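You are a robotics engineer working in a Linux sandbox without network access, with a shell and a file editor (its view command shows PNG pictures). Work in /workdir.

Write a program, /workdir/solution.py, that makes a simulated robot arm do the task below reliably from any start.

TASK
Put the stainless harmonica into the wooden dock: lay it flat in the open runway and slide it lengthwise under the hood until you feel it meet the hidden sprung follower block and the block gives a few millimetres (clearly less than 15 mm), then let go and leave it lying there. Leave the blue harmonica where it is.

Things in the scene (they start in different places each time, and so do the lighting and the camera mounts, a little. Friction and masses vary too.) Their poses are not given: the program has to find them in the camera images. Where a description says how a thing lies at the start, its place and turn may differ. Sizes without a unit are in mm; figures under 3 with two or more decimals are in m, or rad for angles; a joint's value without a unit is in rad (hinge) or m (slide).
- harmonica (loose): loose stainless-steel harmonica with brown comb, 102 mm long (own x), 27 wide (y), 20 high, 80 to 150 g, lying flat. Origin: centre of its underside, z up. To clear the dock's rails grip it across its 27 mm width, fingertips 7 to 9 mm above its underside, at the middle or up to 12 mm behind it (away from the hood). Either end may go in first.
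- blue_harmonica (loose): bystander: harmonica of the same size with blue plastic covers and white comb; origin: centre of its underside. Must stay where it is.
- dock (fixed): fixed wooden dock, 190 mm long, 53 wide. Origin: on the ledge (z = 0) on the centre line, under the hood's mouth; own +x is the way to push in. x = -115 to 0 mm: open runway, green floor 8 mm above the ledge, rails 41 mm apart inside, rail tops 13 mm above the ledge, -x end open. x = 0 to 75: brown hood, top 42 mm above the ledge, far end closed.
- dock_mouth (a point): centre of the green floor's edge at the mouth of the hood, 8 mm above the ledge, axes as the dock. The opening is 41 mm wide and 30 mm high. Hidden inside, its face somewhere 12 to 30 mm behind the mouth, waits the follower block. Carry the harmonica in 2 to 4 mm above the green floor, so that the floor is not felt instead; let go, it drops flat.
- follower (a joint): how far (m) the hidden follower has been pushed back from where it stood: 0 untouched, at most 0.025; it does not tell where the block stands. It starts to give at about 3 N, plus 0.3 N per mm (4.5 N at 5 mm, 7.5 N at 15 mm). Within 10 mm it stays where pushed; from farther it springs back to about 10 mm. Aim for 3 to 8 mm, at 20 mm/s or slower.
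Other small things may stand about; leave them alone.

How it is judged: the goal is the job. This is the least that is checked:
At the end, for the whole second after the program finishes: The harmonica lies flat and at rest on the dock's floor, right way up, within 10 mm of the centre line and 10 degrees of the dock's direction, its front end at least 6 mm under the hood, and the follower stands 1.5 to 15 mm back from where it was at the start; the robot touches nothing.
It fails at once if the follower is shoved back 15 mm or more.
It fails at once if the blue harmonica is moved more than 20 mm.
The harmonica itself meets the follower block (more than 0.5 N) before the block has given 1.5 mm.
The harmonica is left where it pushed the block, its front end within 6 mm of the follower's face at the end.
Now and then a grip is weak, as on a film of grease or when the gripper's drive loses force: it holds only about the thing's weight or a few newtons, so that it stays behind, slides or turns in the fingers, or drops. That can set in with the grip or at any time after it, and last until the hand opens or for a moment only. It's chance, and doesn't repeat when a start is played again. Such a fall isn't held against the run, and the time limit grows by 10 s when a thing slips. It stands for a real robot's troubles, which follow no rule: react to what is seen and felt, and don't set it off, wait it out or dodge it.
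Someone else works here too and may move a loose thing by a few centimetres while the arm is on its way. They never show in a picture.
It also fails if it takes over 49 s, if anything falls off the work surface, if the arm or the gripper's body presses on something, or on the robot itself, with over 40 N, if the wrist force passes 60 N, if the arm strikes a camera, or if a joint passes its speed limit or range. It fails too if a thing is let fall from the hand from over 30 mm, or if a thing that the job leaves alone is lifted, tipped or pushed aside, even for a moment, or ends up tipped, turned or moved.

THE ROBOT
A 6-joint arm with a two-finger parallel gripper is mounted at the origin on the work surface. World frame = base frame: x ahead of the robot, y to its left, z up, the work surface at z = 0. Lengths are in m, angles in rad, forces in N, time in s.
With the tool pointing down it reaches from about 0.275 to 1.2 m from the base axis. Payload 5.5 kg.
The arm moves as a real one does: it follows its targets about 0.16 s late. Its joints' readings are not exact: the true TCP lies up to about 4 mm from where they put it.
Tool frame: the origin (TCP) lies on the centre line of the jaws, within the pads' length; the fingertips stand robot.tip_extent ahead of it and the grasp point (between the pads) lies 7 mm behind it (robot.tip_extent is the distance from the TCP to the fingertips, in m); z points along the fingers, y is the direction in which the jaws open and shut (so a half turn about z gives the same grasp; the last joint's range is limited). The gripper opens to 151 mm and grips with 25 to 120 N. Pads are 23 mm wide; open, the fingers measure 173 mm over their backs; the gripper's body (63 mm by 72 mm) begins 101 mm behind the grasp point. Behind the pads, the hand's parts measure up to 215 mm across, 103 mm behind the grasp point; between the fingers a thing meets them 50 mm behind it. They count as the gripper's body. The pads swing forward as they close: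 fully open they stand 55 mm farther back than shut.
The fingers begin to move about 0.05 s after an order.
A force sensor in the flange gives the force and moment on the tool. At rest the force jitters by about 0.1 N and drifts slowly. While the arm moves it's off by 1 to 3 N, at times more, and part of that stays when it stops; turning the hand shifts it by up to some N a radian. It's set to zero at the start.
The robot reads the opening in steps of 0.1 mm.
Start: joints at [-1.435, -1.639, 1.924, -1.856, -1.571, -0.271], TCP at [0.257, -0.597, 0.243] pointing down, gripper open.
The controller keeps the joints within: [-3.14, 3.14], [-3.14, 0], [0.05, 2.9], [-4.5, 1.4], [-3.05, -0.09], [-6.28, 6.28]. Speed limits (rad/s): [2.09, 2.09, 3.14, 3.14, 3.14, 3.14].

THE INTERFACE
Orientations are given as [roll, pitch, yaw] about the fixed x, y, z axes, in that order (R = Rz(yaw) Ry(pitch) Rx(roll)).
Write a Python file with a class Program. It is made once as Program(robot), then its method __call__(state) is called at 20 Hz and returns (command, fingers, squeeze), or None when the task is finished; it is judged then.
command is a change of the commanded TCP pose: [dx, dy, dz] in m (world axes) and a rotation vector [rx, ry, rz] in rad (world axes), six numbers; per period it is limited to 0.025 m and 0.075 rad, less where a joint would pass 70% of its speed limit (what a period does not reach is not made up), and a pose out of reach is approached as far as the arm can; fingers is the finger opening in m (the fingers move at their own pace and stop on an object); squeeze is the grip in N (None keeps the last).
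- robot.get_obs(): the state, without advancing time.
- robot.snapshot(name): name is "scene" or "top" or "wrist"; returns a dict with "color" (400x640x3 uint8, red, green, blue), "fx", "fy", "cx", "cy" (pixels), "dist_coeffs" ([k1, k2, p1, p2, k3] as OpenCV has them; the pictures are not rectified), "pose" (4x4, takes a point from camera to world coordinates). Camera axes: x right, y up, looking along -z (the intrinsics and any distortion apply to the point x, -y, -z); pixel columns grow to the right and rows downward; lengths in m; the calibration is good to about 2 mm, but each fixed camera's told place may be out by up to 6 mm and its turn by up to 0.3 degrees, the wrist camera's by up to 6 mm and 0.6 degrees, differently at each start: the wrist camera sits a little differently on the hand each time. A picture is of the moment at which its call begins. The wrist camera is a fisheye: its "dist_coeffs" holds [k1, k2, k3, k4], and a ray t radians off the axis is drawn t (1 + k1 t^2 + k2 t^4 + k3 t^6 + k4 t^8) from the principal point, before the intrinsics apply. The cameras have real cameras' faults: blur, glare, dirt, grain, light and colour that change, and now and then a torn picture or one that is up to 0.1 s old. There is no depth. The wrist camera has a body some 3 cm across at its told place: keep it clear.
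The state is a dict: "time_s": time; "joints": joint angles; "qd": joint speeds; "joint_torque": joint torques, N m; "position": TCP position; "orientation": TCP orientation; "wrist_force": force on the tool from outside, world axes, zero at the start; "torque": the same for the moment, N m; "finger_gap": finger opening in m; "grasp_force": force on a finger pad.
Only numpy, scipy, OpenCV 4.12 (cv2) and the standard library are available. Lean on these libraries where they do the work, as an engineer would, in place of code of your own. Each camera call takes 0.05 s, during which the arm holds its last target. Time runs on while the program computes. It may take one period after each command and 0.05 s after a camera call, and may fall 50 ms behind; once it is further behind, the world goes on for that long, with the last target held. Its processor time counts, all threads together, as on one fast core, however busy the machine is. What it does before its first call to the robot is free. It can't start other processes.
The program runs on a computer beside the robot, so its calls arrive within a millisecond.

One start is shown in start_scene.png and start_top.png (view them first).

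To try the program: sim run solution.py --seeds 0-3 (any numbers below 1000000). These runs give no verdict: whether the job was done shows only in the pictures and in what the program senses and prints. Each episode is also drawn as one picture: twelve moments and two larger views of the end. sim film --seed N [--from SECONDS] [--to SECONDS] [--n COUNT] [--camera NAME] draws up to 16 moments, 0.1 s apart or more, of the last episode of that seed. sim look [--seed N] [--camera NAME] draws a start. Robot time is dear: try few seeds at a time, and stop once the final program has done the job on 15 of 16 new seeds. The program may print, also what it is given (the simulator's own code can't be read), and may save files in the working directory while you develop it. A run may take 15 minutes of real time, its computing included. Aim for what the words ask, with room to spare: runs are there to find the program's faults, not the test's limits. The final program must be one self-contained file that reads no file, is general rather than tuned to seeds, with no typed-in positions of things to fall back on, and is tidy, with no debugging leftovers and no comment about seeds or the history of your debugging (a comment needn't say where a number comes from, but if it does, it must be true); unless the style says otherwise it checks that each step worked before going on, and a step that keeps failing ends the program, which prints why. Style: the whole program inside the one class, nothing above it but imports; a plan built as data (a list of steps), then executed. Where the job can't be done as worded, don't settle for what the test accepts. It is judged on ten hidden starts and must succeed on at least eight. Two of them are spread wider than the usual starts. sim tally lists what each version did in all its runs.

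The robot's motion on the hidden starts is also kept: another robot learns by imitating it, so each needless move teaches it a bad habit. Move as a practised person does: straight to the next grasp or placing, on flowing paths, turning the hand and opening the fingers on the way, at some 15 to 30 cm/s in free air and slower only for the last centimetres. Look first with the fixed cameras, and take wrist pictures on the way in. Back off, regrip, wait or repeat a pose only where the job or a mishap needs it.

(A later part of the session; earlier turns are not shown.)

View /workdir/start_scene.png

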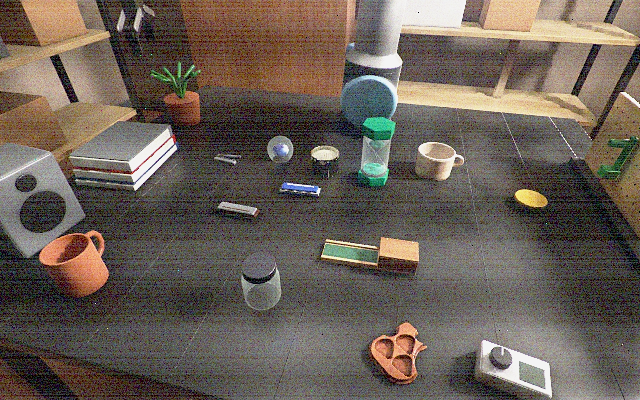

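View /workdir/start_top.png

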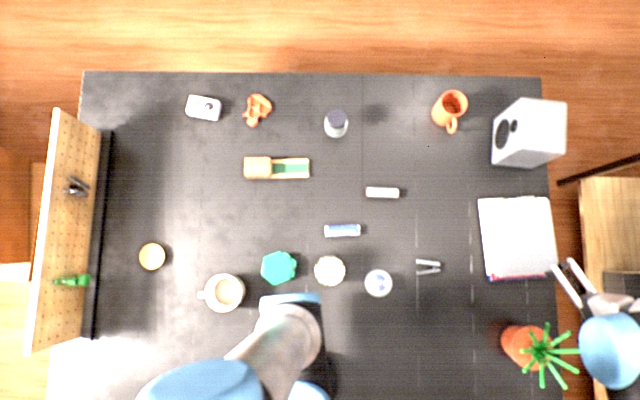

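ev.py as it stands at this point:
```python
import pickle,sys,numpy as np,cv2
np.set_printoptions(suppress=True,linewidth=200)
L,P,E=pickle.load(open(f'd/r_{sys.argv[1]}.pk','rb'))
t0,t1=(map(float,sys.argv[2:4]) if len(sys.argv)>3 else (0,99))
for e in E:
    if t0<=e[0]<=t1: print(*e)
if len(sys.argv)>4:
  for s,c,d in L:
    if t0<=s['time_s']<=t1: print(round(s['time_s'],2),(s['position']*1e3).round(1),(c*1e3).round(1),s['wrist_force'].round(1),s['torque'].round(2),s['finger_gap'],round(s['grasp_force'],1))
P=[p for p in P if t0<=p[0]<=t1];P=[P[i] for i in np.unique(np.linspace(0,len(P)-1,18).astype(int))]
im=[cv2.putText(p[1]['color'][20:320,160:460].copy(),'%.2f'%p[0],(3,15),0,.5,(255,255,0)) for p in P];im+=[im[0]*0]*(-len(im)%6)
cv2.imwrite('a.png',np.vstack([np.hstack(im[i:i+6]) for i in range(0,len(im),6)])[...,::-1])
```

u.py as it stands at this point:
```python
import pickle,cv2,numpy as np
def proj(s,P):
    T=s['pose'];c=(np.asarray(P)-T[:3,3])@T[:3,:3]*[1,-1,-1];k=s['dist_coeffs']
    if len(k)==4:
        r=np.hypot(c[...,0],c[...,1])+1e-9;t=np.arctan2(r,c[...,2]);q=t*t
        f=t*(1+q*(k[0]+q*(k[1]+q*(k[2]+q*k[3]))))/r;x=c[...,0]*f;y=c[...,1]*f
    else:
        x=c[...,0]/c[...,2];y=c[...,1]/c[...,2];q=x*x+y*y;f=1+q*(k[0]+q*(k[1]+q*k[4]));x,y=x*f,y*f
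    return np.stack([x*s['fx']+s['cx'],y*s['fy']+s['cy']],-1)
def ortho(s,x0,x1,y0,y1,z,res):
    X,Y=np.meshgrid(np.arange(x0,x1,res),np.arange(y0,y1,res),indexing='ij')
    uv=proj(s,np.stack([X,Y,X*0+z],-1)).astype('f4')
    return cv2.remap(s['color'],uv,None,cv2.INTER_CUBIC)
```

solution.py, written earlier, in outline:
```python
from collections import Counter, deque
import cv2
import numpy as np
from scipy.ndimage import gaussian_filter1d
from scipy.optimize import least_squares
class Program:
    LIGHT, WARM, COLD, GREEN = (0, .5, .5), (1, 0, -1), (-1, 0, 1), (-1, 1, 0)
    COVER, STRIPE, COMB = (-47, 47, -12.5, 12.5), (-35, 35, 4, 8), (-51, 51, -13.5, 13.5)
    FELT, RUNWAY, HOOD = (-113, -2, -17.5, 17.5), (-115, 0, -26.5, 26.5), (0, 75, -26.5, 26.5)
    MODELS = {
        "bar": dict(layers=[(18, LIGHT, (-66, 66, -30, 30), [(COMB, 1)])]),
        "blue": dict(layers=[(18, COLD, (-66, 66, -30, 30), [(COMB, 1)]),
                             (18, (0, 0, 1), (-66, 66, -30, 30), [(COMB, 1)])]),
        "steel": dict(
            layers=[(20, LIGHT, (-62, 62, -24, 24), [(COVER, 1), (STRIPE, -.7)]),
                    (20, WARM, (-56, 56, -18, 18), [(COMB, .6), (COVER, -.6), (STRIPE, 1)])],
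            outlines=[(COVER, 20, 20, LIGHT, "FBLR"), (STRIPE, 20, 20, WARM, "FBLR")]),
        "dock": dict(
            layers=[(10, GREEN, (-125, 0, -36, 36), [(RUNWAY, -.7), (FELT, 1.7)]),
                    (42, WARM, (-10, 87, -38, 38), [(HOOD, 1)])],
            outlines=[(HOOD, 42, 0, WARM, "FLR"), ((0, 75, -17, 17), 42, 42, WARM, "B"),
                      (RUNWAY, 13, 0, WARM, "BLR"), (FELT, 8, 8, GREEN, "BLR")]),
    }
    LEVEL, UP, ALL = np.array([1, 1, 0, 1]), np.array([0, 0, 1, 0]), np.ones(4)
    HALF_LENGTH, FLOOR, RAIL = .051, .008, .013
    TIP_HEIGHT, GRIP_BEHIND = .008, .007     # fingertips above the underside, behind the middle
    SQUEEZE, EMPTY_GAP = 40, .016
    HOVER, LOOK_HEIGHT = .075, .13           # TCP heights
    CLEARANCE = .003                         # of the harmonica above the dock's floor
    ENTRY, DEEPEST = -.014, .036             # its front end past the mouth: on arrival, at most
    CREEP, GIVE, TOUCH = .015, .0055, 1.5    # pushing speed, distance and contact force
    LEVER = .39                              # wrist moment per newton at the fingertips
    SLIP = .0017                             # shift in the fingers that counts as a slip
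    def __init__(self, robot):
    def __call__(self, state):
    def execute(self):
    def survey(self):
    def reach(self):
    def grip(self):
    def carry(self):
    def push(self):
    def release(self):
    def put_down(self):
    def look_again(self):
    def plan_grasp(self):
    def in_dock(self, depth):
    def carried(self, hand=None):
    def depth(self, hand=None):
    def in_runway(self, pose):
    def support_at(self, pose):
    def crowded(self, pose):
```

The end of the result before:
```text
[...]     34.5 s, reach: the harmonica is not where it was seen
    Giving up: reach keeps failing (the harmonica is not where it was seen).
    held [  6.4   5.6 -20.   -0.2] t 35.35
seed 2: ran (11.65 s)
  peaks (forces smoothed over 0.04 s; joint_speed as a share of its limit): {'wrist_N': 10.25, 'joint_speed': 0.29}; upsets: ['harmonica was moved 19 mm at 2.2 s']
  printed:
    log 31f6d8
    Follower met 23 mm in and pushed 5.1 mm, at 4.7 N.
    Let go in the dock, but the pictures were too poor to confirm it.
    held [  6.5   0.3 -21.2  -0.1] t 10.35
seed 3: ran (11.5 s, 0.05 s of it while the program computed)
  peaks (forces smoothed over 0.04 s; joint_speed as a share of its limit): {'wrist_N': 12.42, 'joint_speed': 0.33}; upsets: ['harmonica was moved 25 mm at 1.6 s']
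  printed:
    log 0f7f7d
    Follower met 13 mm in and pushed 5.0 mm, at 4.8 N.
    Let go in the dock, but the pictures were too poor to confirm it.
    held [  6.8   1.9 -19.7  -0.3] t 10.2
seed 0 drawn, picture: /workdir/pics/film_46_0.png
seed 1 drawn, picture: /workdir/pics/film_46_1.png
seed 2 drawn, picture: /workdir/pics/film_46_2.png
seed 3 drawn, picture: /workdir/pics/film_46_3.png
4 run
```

```bash
cd /workdir; python3 ev.py 31f6d8 | tail -12;  python3 ev.py 50f679 0 12
```

View /workdir/a.png

```text
7.0 watch [0.2 0.5 0.  0. ] [ 82.  16. 161.  26.] 0 depth -11
7.3 watch [ 0.2  0.2  7.8 -0.2] [75. 15. 47. 25.] 0 depth 1
7.6 watch [0.2 0.5 8.5 4. ] [78. 15.  4. 23.] 0 depth 8
7.9 watch [0.2 0.5 8.  7. ] [78. 16.  3. 16.] 0 depth 13
8.2 watch [0.2 0.2 6.5 7.8] [78. 15.  1.  3.] 0 depth 17
8.5 watch [ 0.2  0.5  5.8 -4.2] [78. 15.  1.  1.] 0 depth 22
8.65 watch [ 0.5  0.5  5.8 -3.5] [58.  9.  1.  1.] 0 depth 24
9.1 watch [ 0.5  0.2 -6.2 -5.8] [58.  9.  1.  0.] 0 depth 28
10.0 fit dock [478.6  67.3   0.6  75.9] 0.86 score 0.72 hand [472.  38.  85.  76.]
10.1 fit dock [478.5  67.    0.7  75.9] 0.84 score 0.72 hand [472.  38.  89.  76.]
10.2 fit dock [478.6  67.1   0.3  75.9] 0.84 score 0.72 hand [472.  38.  90.  76.]
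10.3 fit dock [478.6  67.1   0.6  75.9] 0.88 score 0.72 hand [472.  38.  90.  76.]
1.55 fit steel [ 531.9 -213.2    6.   162.5] 0.56 score 0.53 hand [ 415. -370.  227.  -38.]
1.75 fit steel [ 531.9 -212.6    4.6  162.5] 0.59 score 0.59 hand [ 446. -326.  205.  -32.]
1.95 fit steel [ 531.5 -213.     5.   162.5] 0.68 score 0.64 hand [ 478. -281.  174.  -26.]
2.15 fit steel [ 531.1 -213.1    3.5  162.7] 0.74 score 0.68 hand [ 504. -243.  141.  -22.]
2.35 fit steel [ 530.8 -213.4    3.4  162.6] 0.82 score 0.75 hand [ 519. -220.  110.  -19.]
2.55 fit steel [ 531.2 -213.7    4.3  162.5] 0.97 score 0.8 hand [ 524. -212.   79.  -18.]
2.75 fit steel [ 530.6 -213.9    2.9  162.1] 1.0 score 0.8 hand [ 525. -211.   51.  -17.]
3.6 fit steel [ 531.3 -213.8    2.7  162.2] 0.82 score 0.71 hand [ 525. -212.   19.  -17.]
3.8 watch [0. 0. 0. 0.] [104.  47. 124.  65.] 0 depth -394
4.0 watch [0. 0. 0. 0.] [ 96.  46. 124.  63.] 0 depth -391
4.2 watch [ 0.   0.   0.  -0.2] [101.  47. 127.  63.] 0 depth -373
4.4 watch [ 0.2 -0.2  0.   0. ] [ 98.  48. 130.  63.] 0 depth -337
4.6 watch [ 0.2 -0.2 -0.5  0. ] [102.  52. 120.  63.] 0 depth -294
4.8 watch [ 0.5 -0.2 -0.8  0. ] [101.  54. 119.  64.] 0 depth -247
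5.0 watch [ 0.5 -0.5 -0.8  0. ] [ 96.  49. 110.  66.] 0 depth -200
5.2 watch [ 0.8 -1.2 -1.   0.2] [ 92.  24. 106.  64.] 0 depth -154
5.4 watch [ 1.8 -0.5 -1.   0.2] [ 57.  17. 109.  63.] 0 depth -108
5.4 fit dock [515.9 239.6   3.9  73.8] 0.42 score 0.4 hand [493.  86.  59.  58.]
5.6 watch [ 1.5 -0.8 -1.2  0.2] [44. 40. 97. 64.] 0 depth -54
5.6 fit dock [518.1 247.4  -6.9  72.1] 0.38 score 0.46 hand [489. 131.  59.  70.]
5.8 watch [ 1.8 -0.2 -1.2  0.2] [ 50.  55. 101.  66.] 0 depth -44
5.8 fit dock [518.5 246.1  17.8  73.6] 0.66 score 0.53 hand [487. 142.  59.  74.]
6.0 watch [ 1.8 -0.2 -1.2  0.2] [ 60.  55. 101.  69.] 0 depth -50
6.0 fit dock [519.1 248.2  16.6  73.4] 0.7 score 0.56 hand [488. 143.  59.  74.]
6.2 watch [ 1.8  0.  -1.2  0.2] [ 59.  57. 100.  67.] 0 depth -45
6.2 fit dock [519.1 247.8  17.2  73.5] 0.67 score 0.56 hand [490. 148.  58.  74.]
6.4 watch [ 2.  -0.2 -1.2  0.2] [55. 56. 96. 68.] 0 depth -36
6.4 fit dock [519.5 249.3  15.6  73.4] 0.73 score 0.57 hand [493. 158.  53.  74.]
6.6 watch [ 2.  -0.2 -1.2  0.2] [52. 54. 97. 67.] 0 depth -24
6.6 fit dock [519.9 250.4  14.1  73.6] 0.73 score 0.56 hand [496. 170.  45.  74.]
6.8 watch [ 1.8 -0.2 -1.2  0.2] [58. 53. 98. 66.] 0 depth -17
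6.8 fit dock [520.3 251.3  11.9  73.7] 0.77 score 0.55 hand [498. 178.  36.  74.]
7.0 watch [ 1.8 -0.2 -1.2  0.2] [ 67.  53. 108.  65.] 0 depth -15
7.0 fit dock [520.3 251.   12.7  73.7] 0.72 score 0.52 hand [499. 180.  31.  74.]
7.3 watch [ 1.5 -0.2 -1.2  0.2] [ 67.  53. 133.  64.] 0 depth -11
7.6 watch [ 1.5  0.  -0.5  0.2] [ 67.  52. 135.  64.] 0 depth 1
7.9 watch [ 2.  -0.2  7.  -1. ] [51. 46. 20. 51.] 0 depth 8
8.2 watch [ 1.8  0.  -1.2  3.8] [48. 46.  1. 25.] 0 depth 13
8.5 watch [ 2.  -0.5  6.2  0.2] [57. 53.  3. 19.] 0 depth 17
8.8 watch [ 2.  -0.2  4.   4.5] [61. 54.  1. 19.] 0 depth 22
9.1 watch [ 2.  -0.2  1.  -4.2] [60. 53.  0.  4.] 0 depth 26
9.25 watch [ 2.  -0.5 -1.8 -5.5] [58. 54.  2.  2.] 0 depth 28
9.7 watch [ 2.  -0.5  1.8 -2. ] [58. 54.  2.  3.] 0 depth 33
10.6 fit dock [520.  253.8   9.   73.8] 0.5 score 0.68 hand [514. 227.  85.  74.]
10.6 fit steel [501.3 229.4  17.2  73.2] 0.65 score 0.37 hand [514. 227.  85.  74.]
10.7 fit dock [520.3 253.1  13.9  73.6] 0.62 score 0.69 hand [514. 227.  89.  74.]
10.7 fit steel [495.9 213.2  12.   73.4] 0.62 score 0.38 hand [514. 227.  89.  74.]
10.8 fit dock [520.4 253.2  14.6  73.7] 0.62 score 0.69 hand [514. 227.  90.  74.]
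10.8 fit steel [492.2 200.7  10.2  75. ] 0.62 score 0.57 hand [514. 227.  90.  74.]
10.9 fit dock [520.4 253.2  13.9  73.7] 0.66 score 0.68 hand [514. 227.  90.  74.]
10.9 fit steel [492.7 201.6  12.3  74.7] 0.62 score 0.57 hand [514. 227.  90.  74.]
11.1 fit dock [520.6 253.2  14.3  73.8] 0.66 score 0.69 hand [513. 226.  90.  74.]
11.1 fit steel [493.  202.   13.2  74.6] 0.62 score 0.55 hand [513. 226.  90.  74.]
11.3 fit dock [520.4 252.8  14.9  74. ] 0.62 score 0.68 hand [506. 216.  90.  74.]
11.3 fit steel [490.6 197.5   4.5  74. ] 0.53 score 0.53 hand [506. 216.  90.  74.]
11.3 fit steel [490.6 197.5   4.5  74. ] 0.53 score 0.53 hand [506. 216.  90.  74.]
11.5 fit dock [520.2 252.8   7.8  73.2] 0.5 score 0.68 hand [495. 201.  88.  75.]
11.5 fit steel [490.9 198.4   8.2  73.8] 0.47 score 0.53 hand [495. 201.  88.  75.]
11.5 fit steel [490.9 198.4   8.2  73.8] 0.47 score 0.53 hand [495. 201.  88.  75.]
11.7 fit dock [520.3 253.1   7.3  73.5] 0.55 score 0.67 hand [492. 196.  82.  75.]
11.7 fit steel [490.8 198.3   9.6  74.1] 0.59 score 0.56 hand [492. 196.  82.  75.]
11.9 fit dock [519.8 251.9  12.6  73.7] 0.7 score 0.69 hand [491. 195.  76.  75.]
11.9 fit steel [490.6 197.9   8.3  74.5] 0.65 score 0.52 hand [491. 195.  76.  75.]
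```

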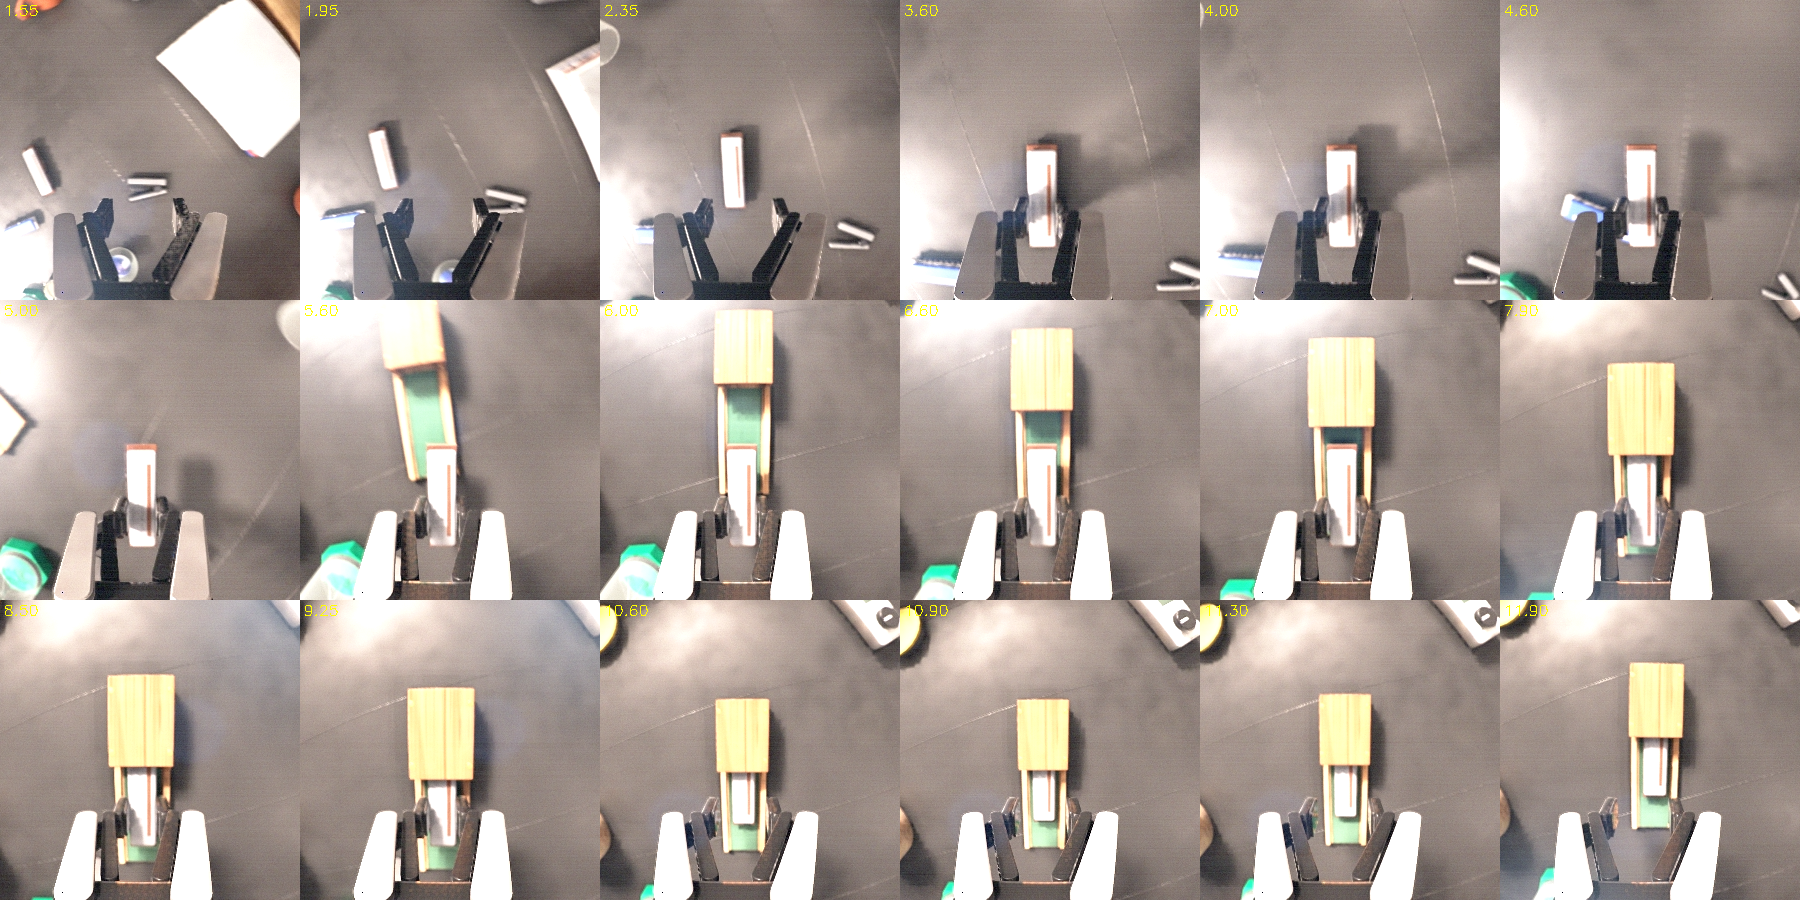

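```bash
cd /workdir; cat > ov.py <<'E'
from u import *
import sys
from solution import Program
p=Program(None)
L,P,E=pickle.load(open('d/r_50f679.pk','rb'))
out=[]
for t in (6.0,7.0,10.9):
    s=min(P,key=lambda a:abs(a[0]-t))[1]
    q=np.array([.5203,.251,0,1.286])
    q,_=p.search([s],'dock',q,.02,[q[3]],.002);q,f=p.fit(s,'dock',q);print(q,f)
    im=cv2.resize(s['color'],None,fx=4,fy=4,interpolation=cv2.INTER_CUBIC)
    for o in p.MODELS['dock']['outlines']:
        for side in o[4]:
            pl,n,off,c=p.edge(s,q,o,side,.004);print(o[0],side,(off*1e3).round(1),c.round(0))
            for u in proj(s,pl): cv2.circle(im,np.int32((u+.5)*4),2,(0,0,255),-1)
    out.append(im[60:1200,1000:1450])
cv2.imwrite('a.png',np.hstack(out)[...,::-1])
E
python3 ov.py; for k in 31f6d8 0f7f7d; do python3 ev.py $k | grep fit; done; python3 ov.py >/dev/null
```

View /workdir/a.png

```text
[0.51850108 0.24614401 0.01591002 1.28136823] 0.6875
(0, 75, -26.5, 26.5) F [-2.3 -2.3 -2.5 -2.8] [21. 20. 10.  6.]
(0, 75, -26.5, 26.5) L [-0.2 -0.2  0.2  0.2  0.2  0.2] [ 9. 11. 13. 15. 19. 24.]
(0, 75, -26.5, 26.5) R [0. 0. 0. 0. 0. 0.] [65. 63. 63. 59. 47. 41.]
(0, 75, -17, 17) B [2.5 0.  0. ] [35. 44. 47.]
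(-115, 0, -26.5, 26.5) B [ 4.  -4.  -4.   2.3] [-0.  0. -0.  2.]
(-115, 0, -26.5, 26.5) L [-0.5 -0.5 -0.5 -0.2 -0.2 -0.2 -0.5 -0.2  0.  -0.2] [16. 19. 20. 19. 24. 24. 24. 21. 21. 24.]
(-115, 0, -26.5, 26.5) R [ 0.2  0.5 -0.2 -1.  -1.  -0.8 -1.  -1.  -0.8  0.2] [57. 61. 47. 36. 39. 37. 32. 32. 38. 64.]
(-113, -2, -17.5, 17.5) B [-4.  -2.3 -2.8] [0. 1. 2.]
(-113, -2, -17.5, 17.5) L [1.8 1.8 1.5 1.2 1.2 0.2 0.5 0.8 0.8] [40. 41. 48. 54. 21. 37. 36. 40. 45.]
(-113, -2, -17.5, 17.5) R [-0.5  0.2  1.   1.   0.8  1.2  1.2  1.   0.2] [40. 43. 34. 33. 29. 42. 42. 50. 50.]
[0.52031146 0.25103095 0.01267421 1.28610292] 0.75
(0, 75, -26.5, 26.5) F [0.8 0.8 0.2 0. ] [32. 29. 16. 11.]
(0, 75, -26.5, 26.5) L [0.  0.  0.  0.  0.2 0.2] [14. 19. 25. 26. 35. 33.]
(0, 75, -26.5, 26.5) R [0. 0. 0. 0. 0. 0.] [70. 70. 69. 68. 55. 48.]
(0, 75, -17, 17) B [0.5 0.2 0.2] [74. 75. 74.]
(-115, 0, -26.5, 26.5) B [-4.   4.   4.   3.5] [-0. -0. -0.  0.]
(-115, 0, -26.5, 26.5) L [-0.5 -0.8 -1.  -0.8 -1.  -0.8 -0.5  1.2  2.   3. ] [27. 25. 26. 26. 28. 31. 14.  5.  3.  3.]
(-115, 0, -26.5, 26.5) R [-1.2 -1.  -0.2  0.2 -0.2 -0.2 -0.5 -0.5  0.   1. ] [14. 17. 17. 42. 45. 48. 44. 41. 51. 66.]
(-113, -2, -17.5, 17.5) B [ 1.5 -2.8 -2.8] [2. 1. 2.]
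(-113, -2, -17.5, 17.5) L [ 0.   0.   0.   0.   0.  -0.2  1.2  3.5  3.8] [42. 40. 42. 43. 45. 24.  8.  0.  0.]
(-113, -2, -17.5, 17.5) R [-2.5 -1.5 -1.2  0.   0.   0.2  0.2  0.2 -0.5] [10.  3.  7. 28. 36. 39. 39. 42. 43.]
[0.51998755 0.2535584  0.00827745 1.29077093] 0.5
(0, 75, -26.5, 26.5) F [ 0.2  0.2  0.  -0.2] [43. 42. 34. 29.]
(0, 75, -26.5, 26.5) L [ 0.  -0.2 -0.2 -0.5 -0.5 -0.5] [42. 38. 37. 33. 35. 38.]
(0, 75, -26.5, 26.5) R [-1.  -1.2 -1.5 -1.2 -1.5 -1.5] [65. 61. 61. 62. 62. 59.]
(0, 75, -17, 17) B [-1.5 -1.2 -1.5] [52. 52. 43.]
(-115, 0, -26.5, 26.5) B [2.  1.8 2.5 1.5] [15.  2.  2. 13.]
(-115, 0, -26.5, 26.5) L [-2.  -2.  -1.8 -2.  -2.3 -2.3 -2.3 -2.5 -2.8 -2.8] [26. 24. 23. 21. 24. 18. 20. 19. 13. 13.]
(-115, 0, -26.5, 26.5) R [-0.8 -1.2 -1.8 -1.5 -1.  -1.  -1.2 -1.2 -0.5  0.2] [33. 30. 22. 24. 27. 18. 27. 39. 55. 58.]
(-113, -2, -17.5, 17.5) B [0.2 0.2 0.8] [21. 21. 23.]
(-113, -2, -17.5, 17.5) L [ 0.   0.  -0.2 -0.2 -0.2  0.   0.5  0.5  0.2] [36. 41. 45. 45. 40. 28. 25. 33. 30.]
(-113, -2, -17.5, 17.5) R [ 1.8  1.8  1.   0.5  0.2  0.2  0.  -0.5 -0.8] [33. 38. 37. 24. 25. 25. 29. 34. 34.]
1.85 fit steel [ 650.7 -286.4    9.8  433.2] 0.82 score 0.65 hand [ 514. -394.  219.   23.]
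2.05 fit steel [ 652.3 -285.2    4.7  433. ] 1.0 score 0.69 hand [ 548. -367.  199.   35.]
2.25 fit steel [ 652.9 -285.5    2.1  432.8] 1.0 score 0.7 hand [ 581. -344.  174.   47.]
2.45 fit steel [ 669.7 -294.6    1.1  432.8] 1.0 score 0.52 hand [ 612. -322.  144.   59.]
2.65 fit steel [ 670.2 -294.9    1.8  432.4] 1.0 score 0.75 hand [ 639. -304.  113.   68.]
2.85 fit steel [ 670.1 -295.2   -0.3  432.3] 1.0 score 0.74 hand [ 660. -301.   91.   72.]
3.05 fit steel [ 670.  -295.4   -1.4  432.6] 1.0 score 0.74 hand [ 667. -301.   70.   73.]
3.25 fit steel [ 669.8 -295.4   -1.4  432.5] 1.0 score 0.73 hand [ 668. -302.   50.   72.]
4.1 fit steel [ 669.9 -296.    -1.8  432.4] 0.94 score 0.7 hand [ 668. -302.   19.   72.]
5.5 fit dock [476.8  68.2  -0.8  75.9] 0.81 score 0.85 hand [ 529. -119.   59.   74.]
5.7 fit dock [478.1  67.2   2.   76.2] 0.89 score 0.9 hand [496. -78.  59.  75.]
5.9 fit dock [478.1  67.    2.   76.6] 0.89 score 0.87 hand [469. -49.  59.  76.]
6.1 fit dock [478.8  65.8   3.7  76.1] 0.86 score 0.78 hand [457. -30.  56.  76.]
6.3 fit dock [478.8  66.1   3.1  76. ] 0.83 score 0.69 hand [458. -17.  49.  76.]
6.5 fit dock [478.8  66.3   2.7  76. ] 0.73 score 0.63 hand [460.  -7.  40.  76.]
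6.7 fit dock [478.6  66.4   2.   76. ] 0.67 score 0.6 hand [462.  -4.  33.  76.]
10.0 fit dock [478.6  67.3   0.6  75.9] 0.86 score 0.72 hand [472.  38.  85.  76.]
10.1 fit dock [478.5  67.    0.7  75.9] 0.84 score 0.72 hand [472.  38.  89.  76.]
10.2 fit dock [478.6  67.1   0.3  75.9] 0.84 score 0.72 hand [472.  38.  90.  76.]
10.3 fit dock [478.6  67.1   0.6  75.9] 0.88 score 0.72 hand [472.  38.  90.  76.]
1.65 fit steel [ 593.5 -244.5   -1.4  323.2] 0.53 score 0.48 hand [ 454. -387.  226.  -49.]
1.65 fit steel [ 574.5 -234.8    4.7  323.4] 0.71 score 0.67 hand [ 454. -387.  226.  -49.]
1.85 fit steel [ 572.2 -231.6    1.8  323.4] 0.74 score 0.7 hand [ 490. -347.  203.  -46.]
2.05 fit steel [ 571.7 -231.9    1.5  322.7] 0.68 score 0.73 hand [ 520. -301.  174.  -42.]
2.25 fit steel [ 571.4 -232.2    2.   323.5] 0.97 score 0.73 hand [ 543. -261.  141.  -39.]
2.45 fit steel [ 571.  -232.2    1.2  322.9] 1.0 score 0.83 hand [ 559. -238.  111.  -37.]
2.65 fit steel [ 570.6 -232.2    0.4  322.8] 1.0 score 0.86 hand [ 565. -229.   80.  -37.]
2.85 fit steel [ 570.3 -232.4    0.6  322.6] 1.0 score 0.85 hand [ 566. -228.   52.  -37.]
3.7 fit steel [ 572.  -230.8   -0.2  322.5] 0.91 score 0.73 hand [ 565. -228.   19.  -37.]
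5.9 fit dock [575.5 112.7   5.2  93.4] 0.84 score 0.9 hand [582. -57.  59.  58.]
6.1 fit dock [575.3 112.6   5.3  93.5] 0.84 score 0.9 hand [584. -34.  59.  71.]
6.3 fit dock [575.4 112.3   6.4  93.4] 0.89 score 0.85 hand [584. -10.  59.  83.]
6.5 fit dock [575.6 111.8   6.8  93.1] 0.88 score 0.79 hand [583.   9.  58.  92.]
6.7 fit dock [575.8 111.4   6.9  92.8] 0.88 score 0.74 hand [583.  20.  53.  94.]
6.9 fit dock [575.7 112.    5.7  92.8] 0.73 score 0.68 hand [582.  32.  45.  94.]
7.1 fit dock [575.7 112.3   4.7  92.8] 0.67 score 0.61 hand [581.  39.  36.  93.]
7.3 fit dock [575.7 112.2   4.5  92.8] 0.66 score 0.64 hand [581.  40.  31.  93.]
9.85 fit dock [575.3 112.5   5.9  92.8] 0.88 score 0.75 hand [580.  73.  85.  93.]
9.85 fit steel [591.6  57.1  13.8 272.3] 0.5 score 0.41 hand [580.  73.  85.  93.]
9.95 fit dock [575.3 112.6   6.1  92.8] 0.91 score 0.76 hand [580.  73.  89.  93.]
9.95 fit steel [591.5  57.3  14.4 272.5] 0.5 score 0.42 hand [580.  73.  89.  93.]
10.05 fit dock [575.3 112.6   5.8  92.8] 0.89 score 0.76 hand [580.  73.  90.  93.]
10.05 fit steel [592.3  49.4   1.8 272.6] 0.5 score 0.42 hand [580.  73.  90.  93.]
10.15 fit dock [575.4 112.5   5.9  92.8] 0.91 score 0.76 hand [580.  73.  90.  93.]
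10.15 fit steel [592.3  49.1   1.4 272.6] 0.5 score 0.42 hand [580.  73.  90.  93.]
```

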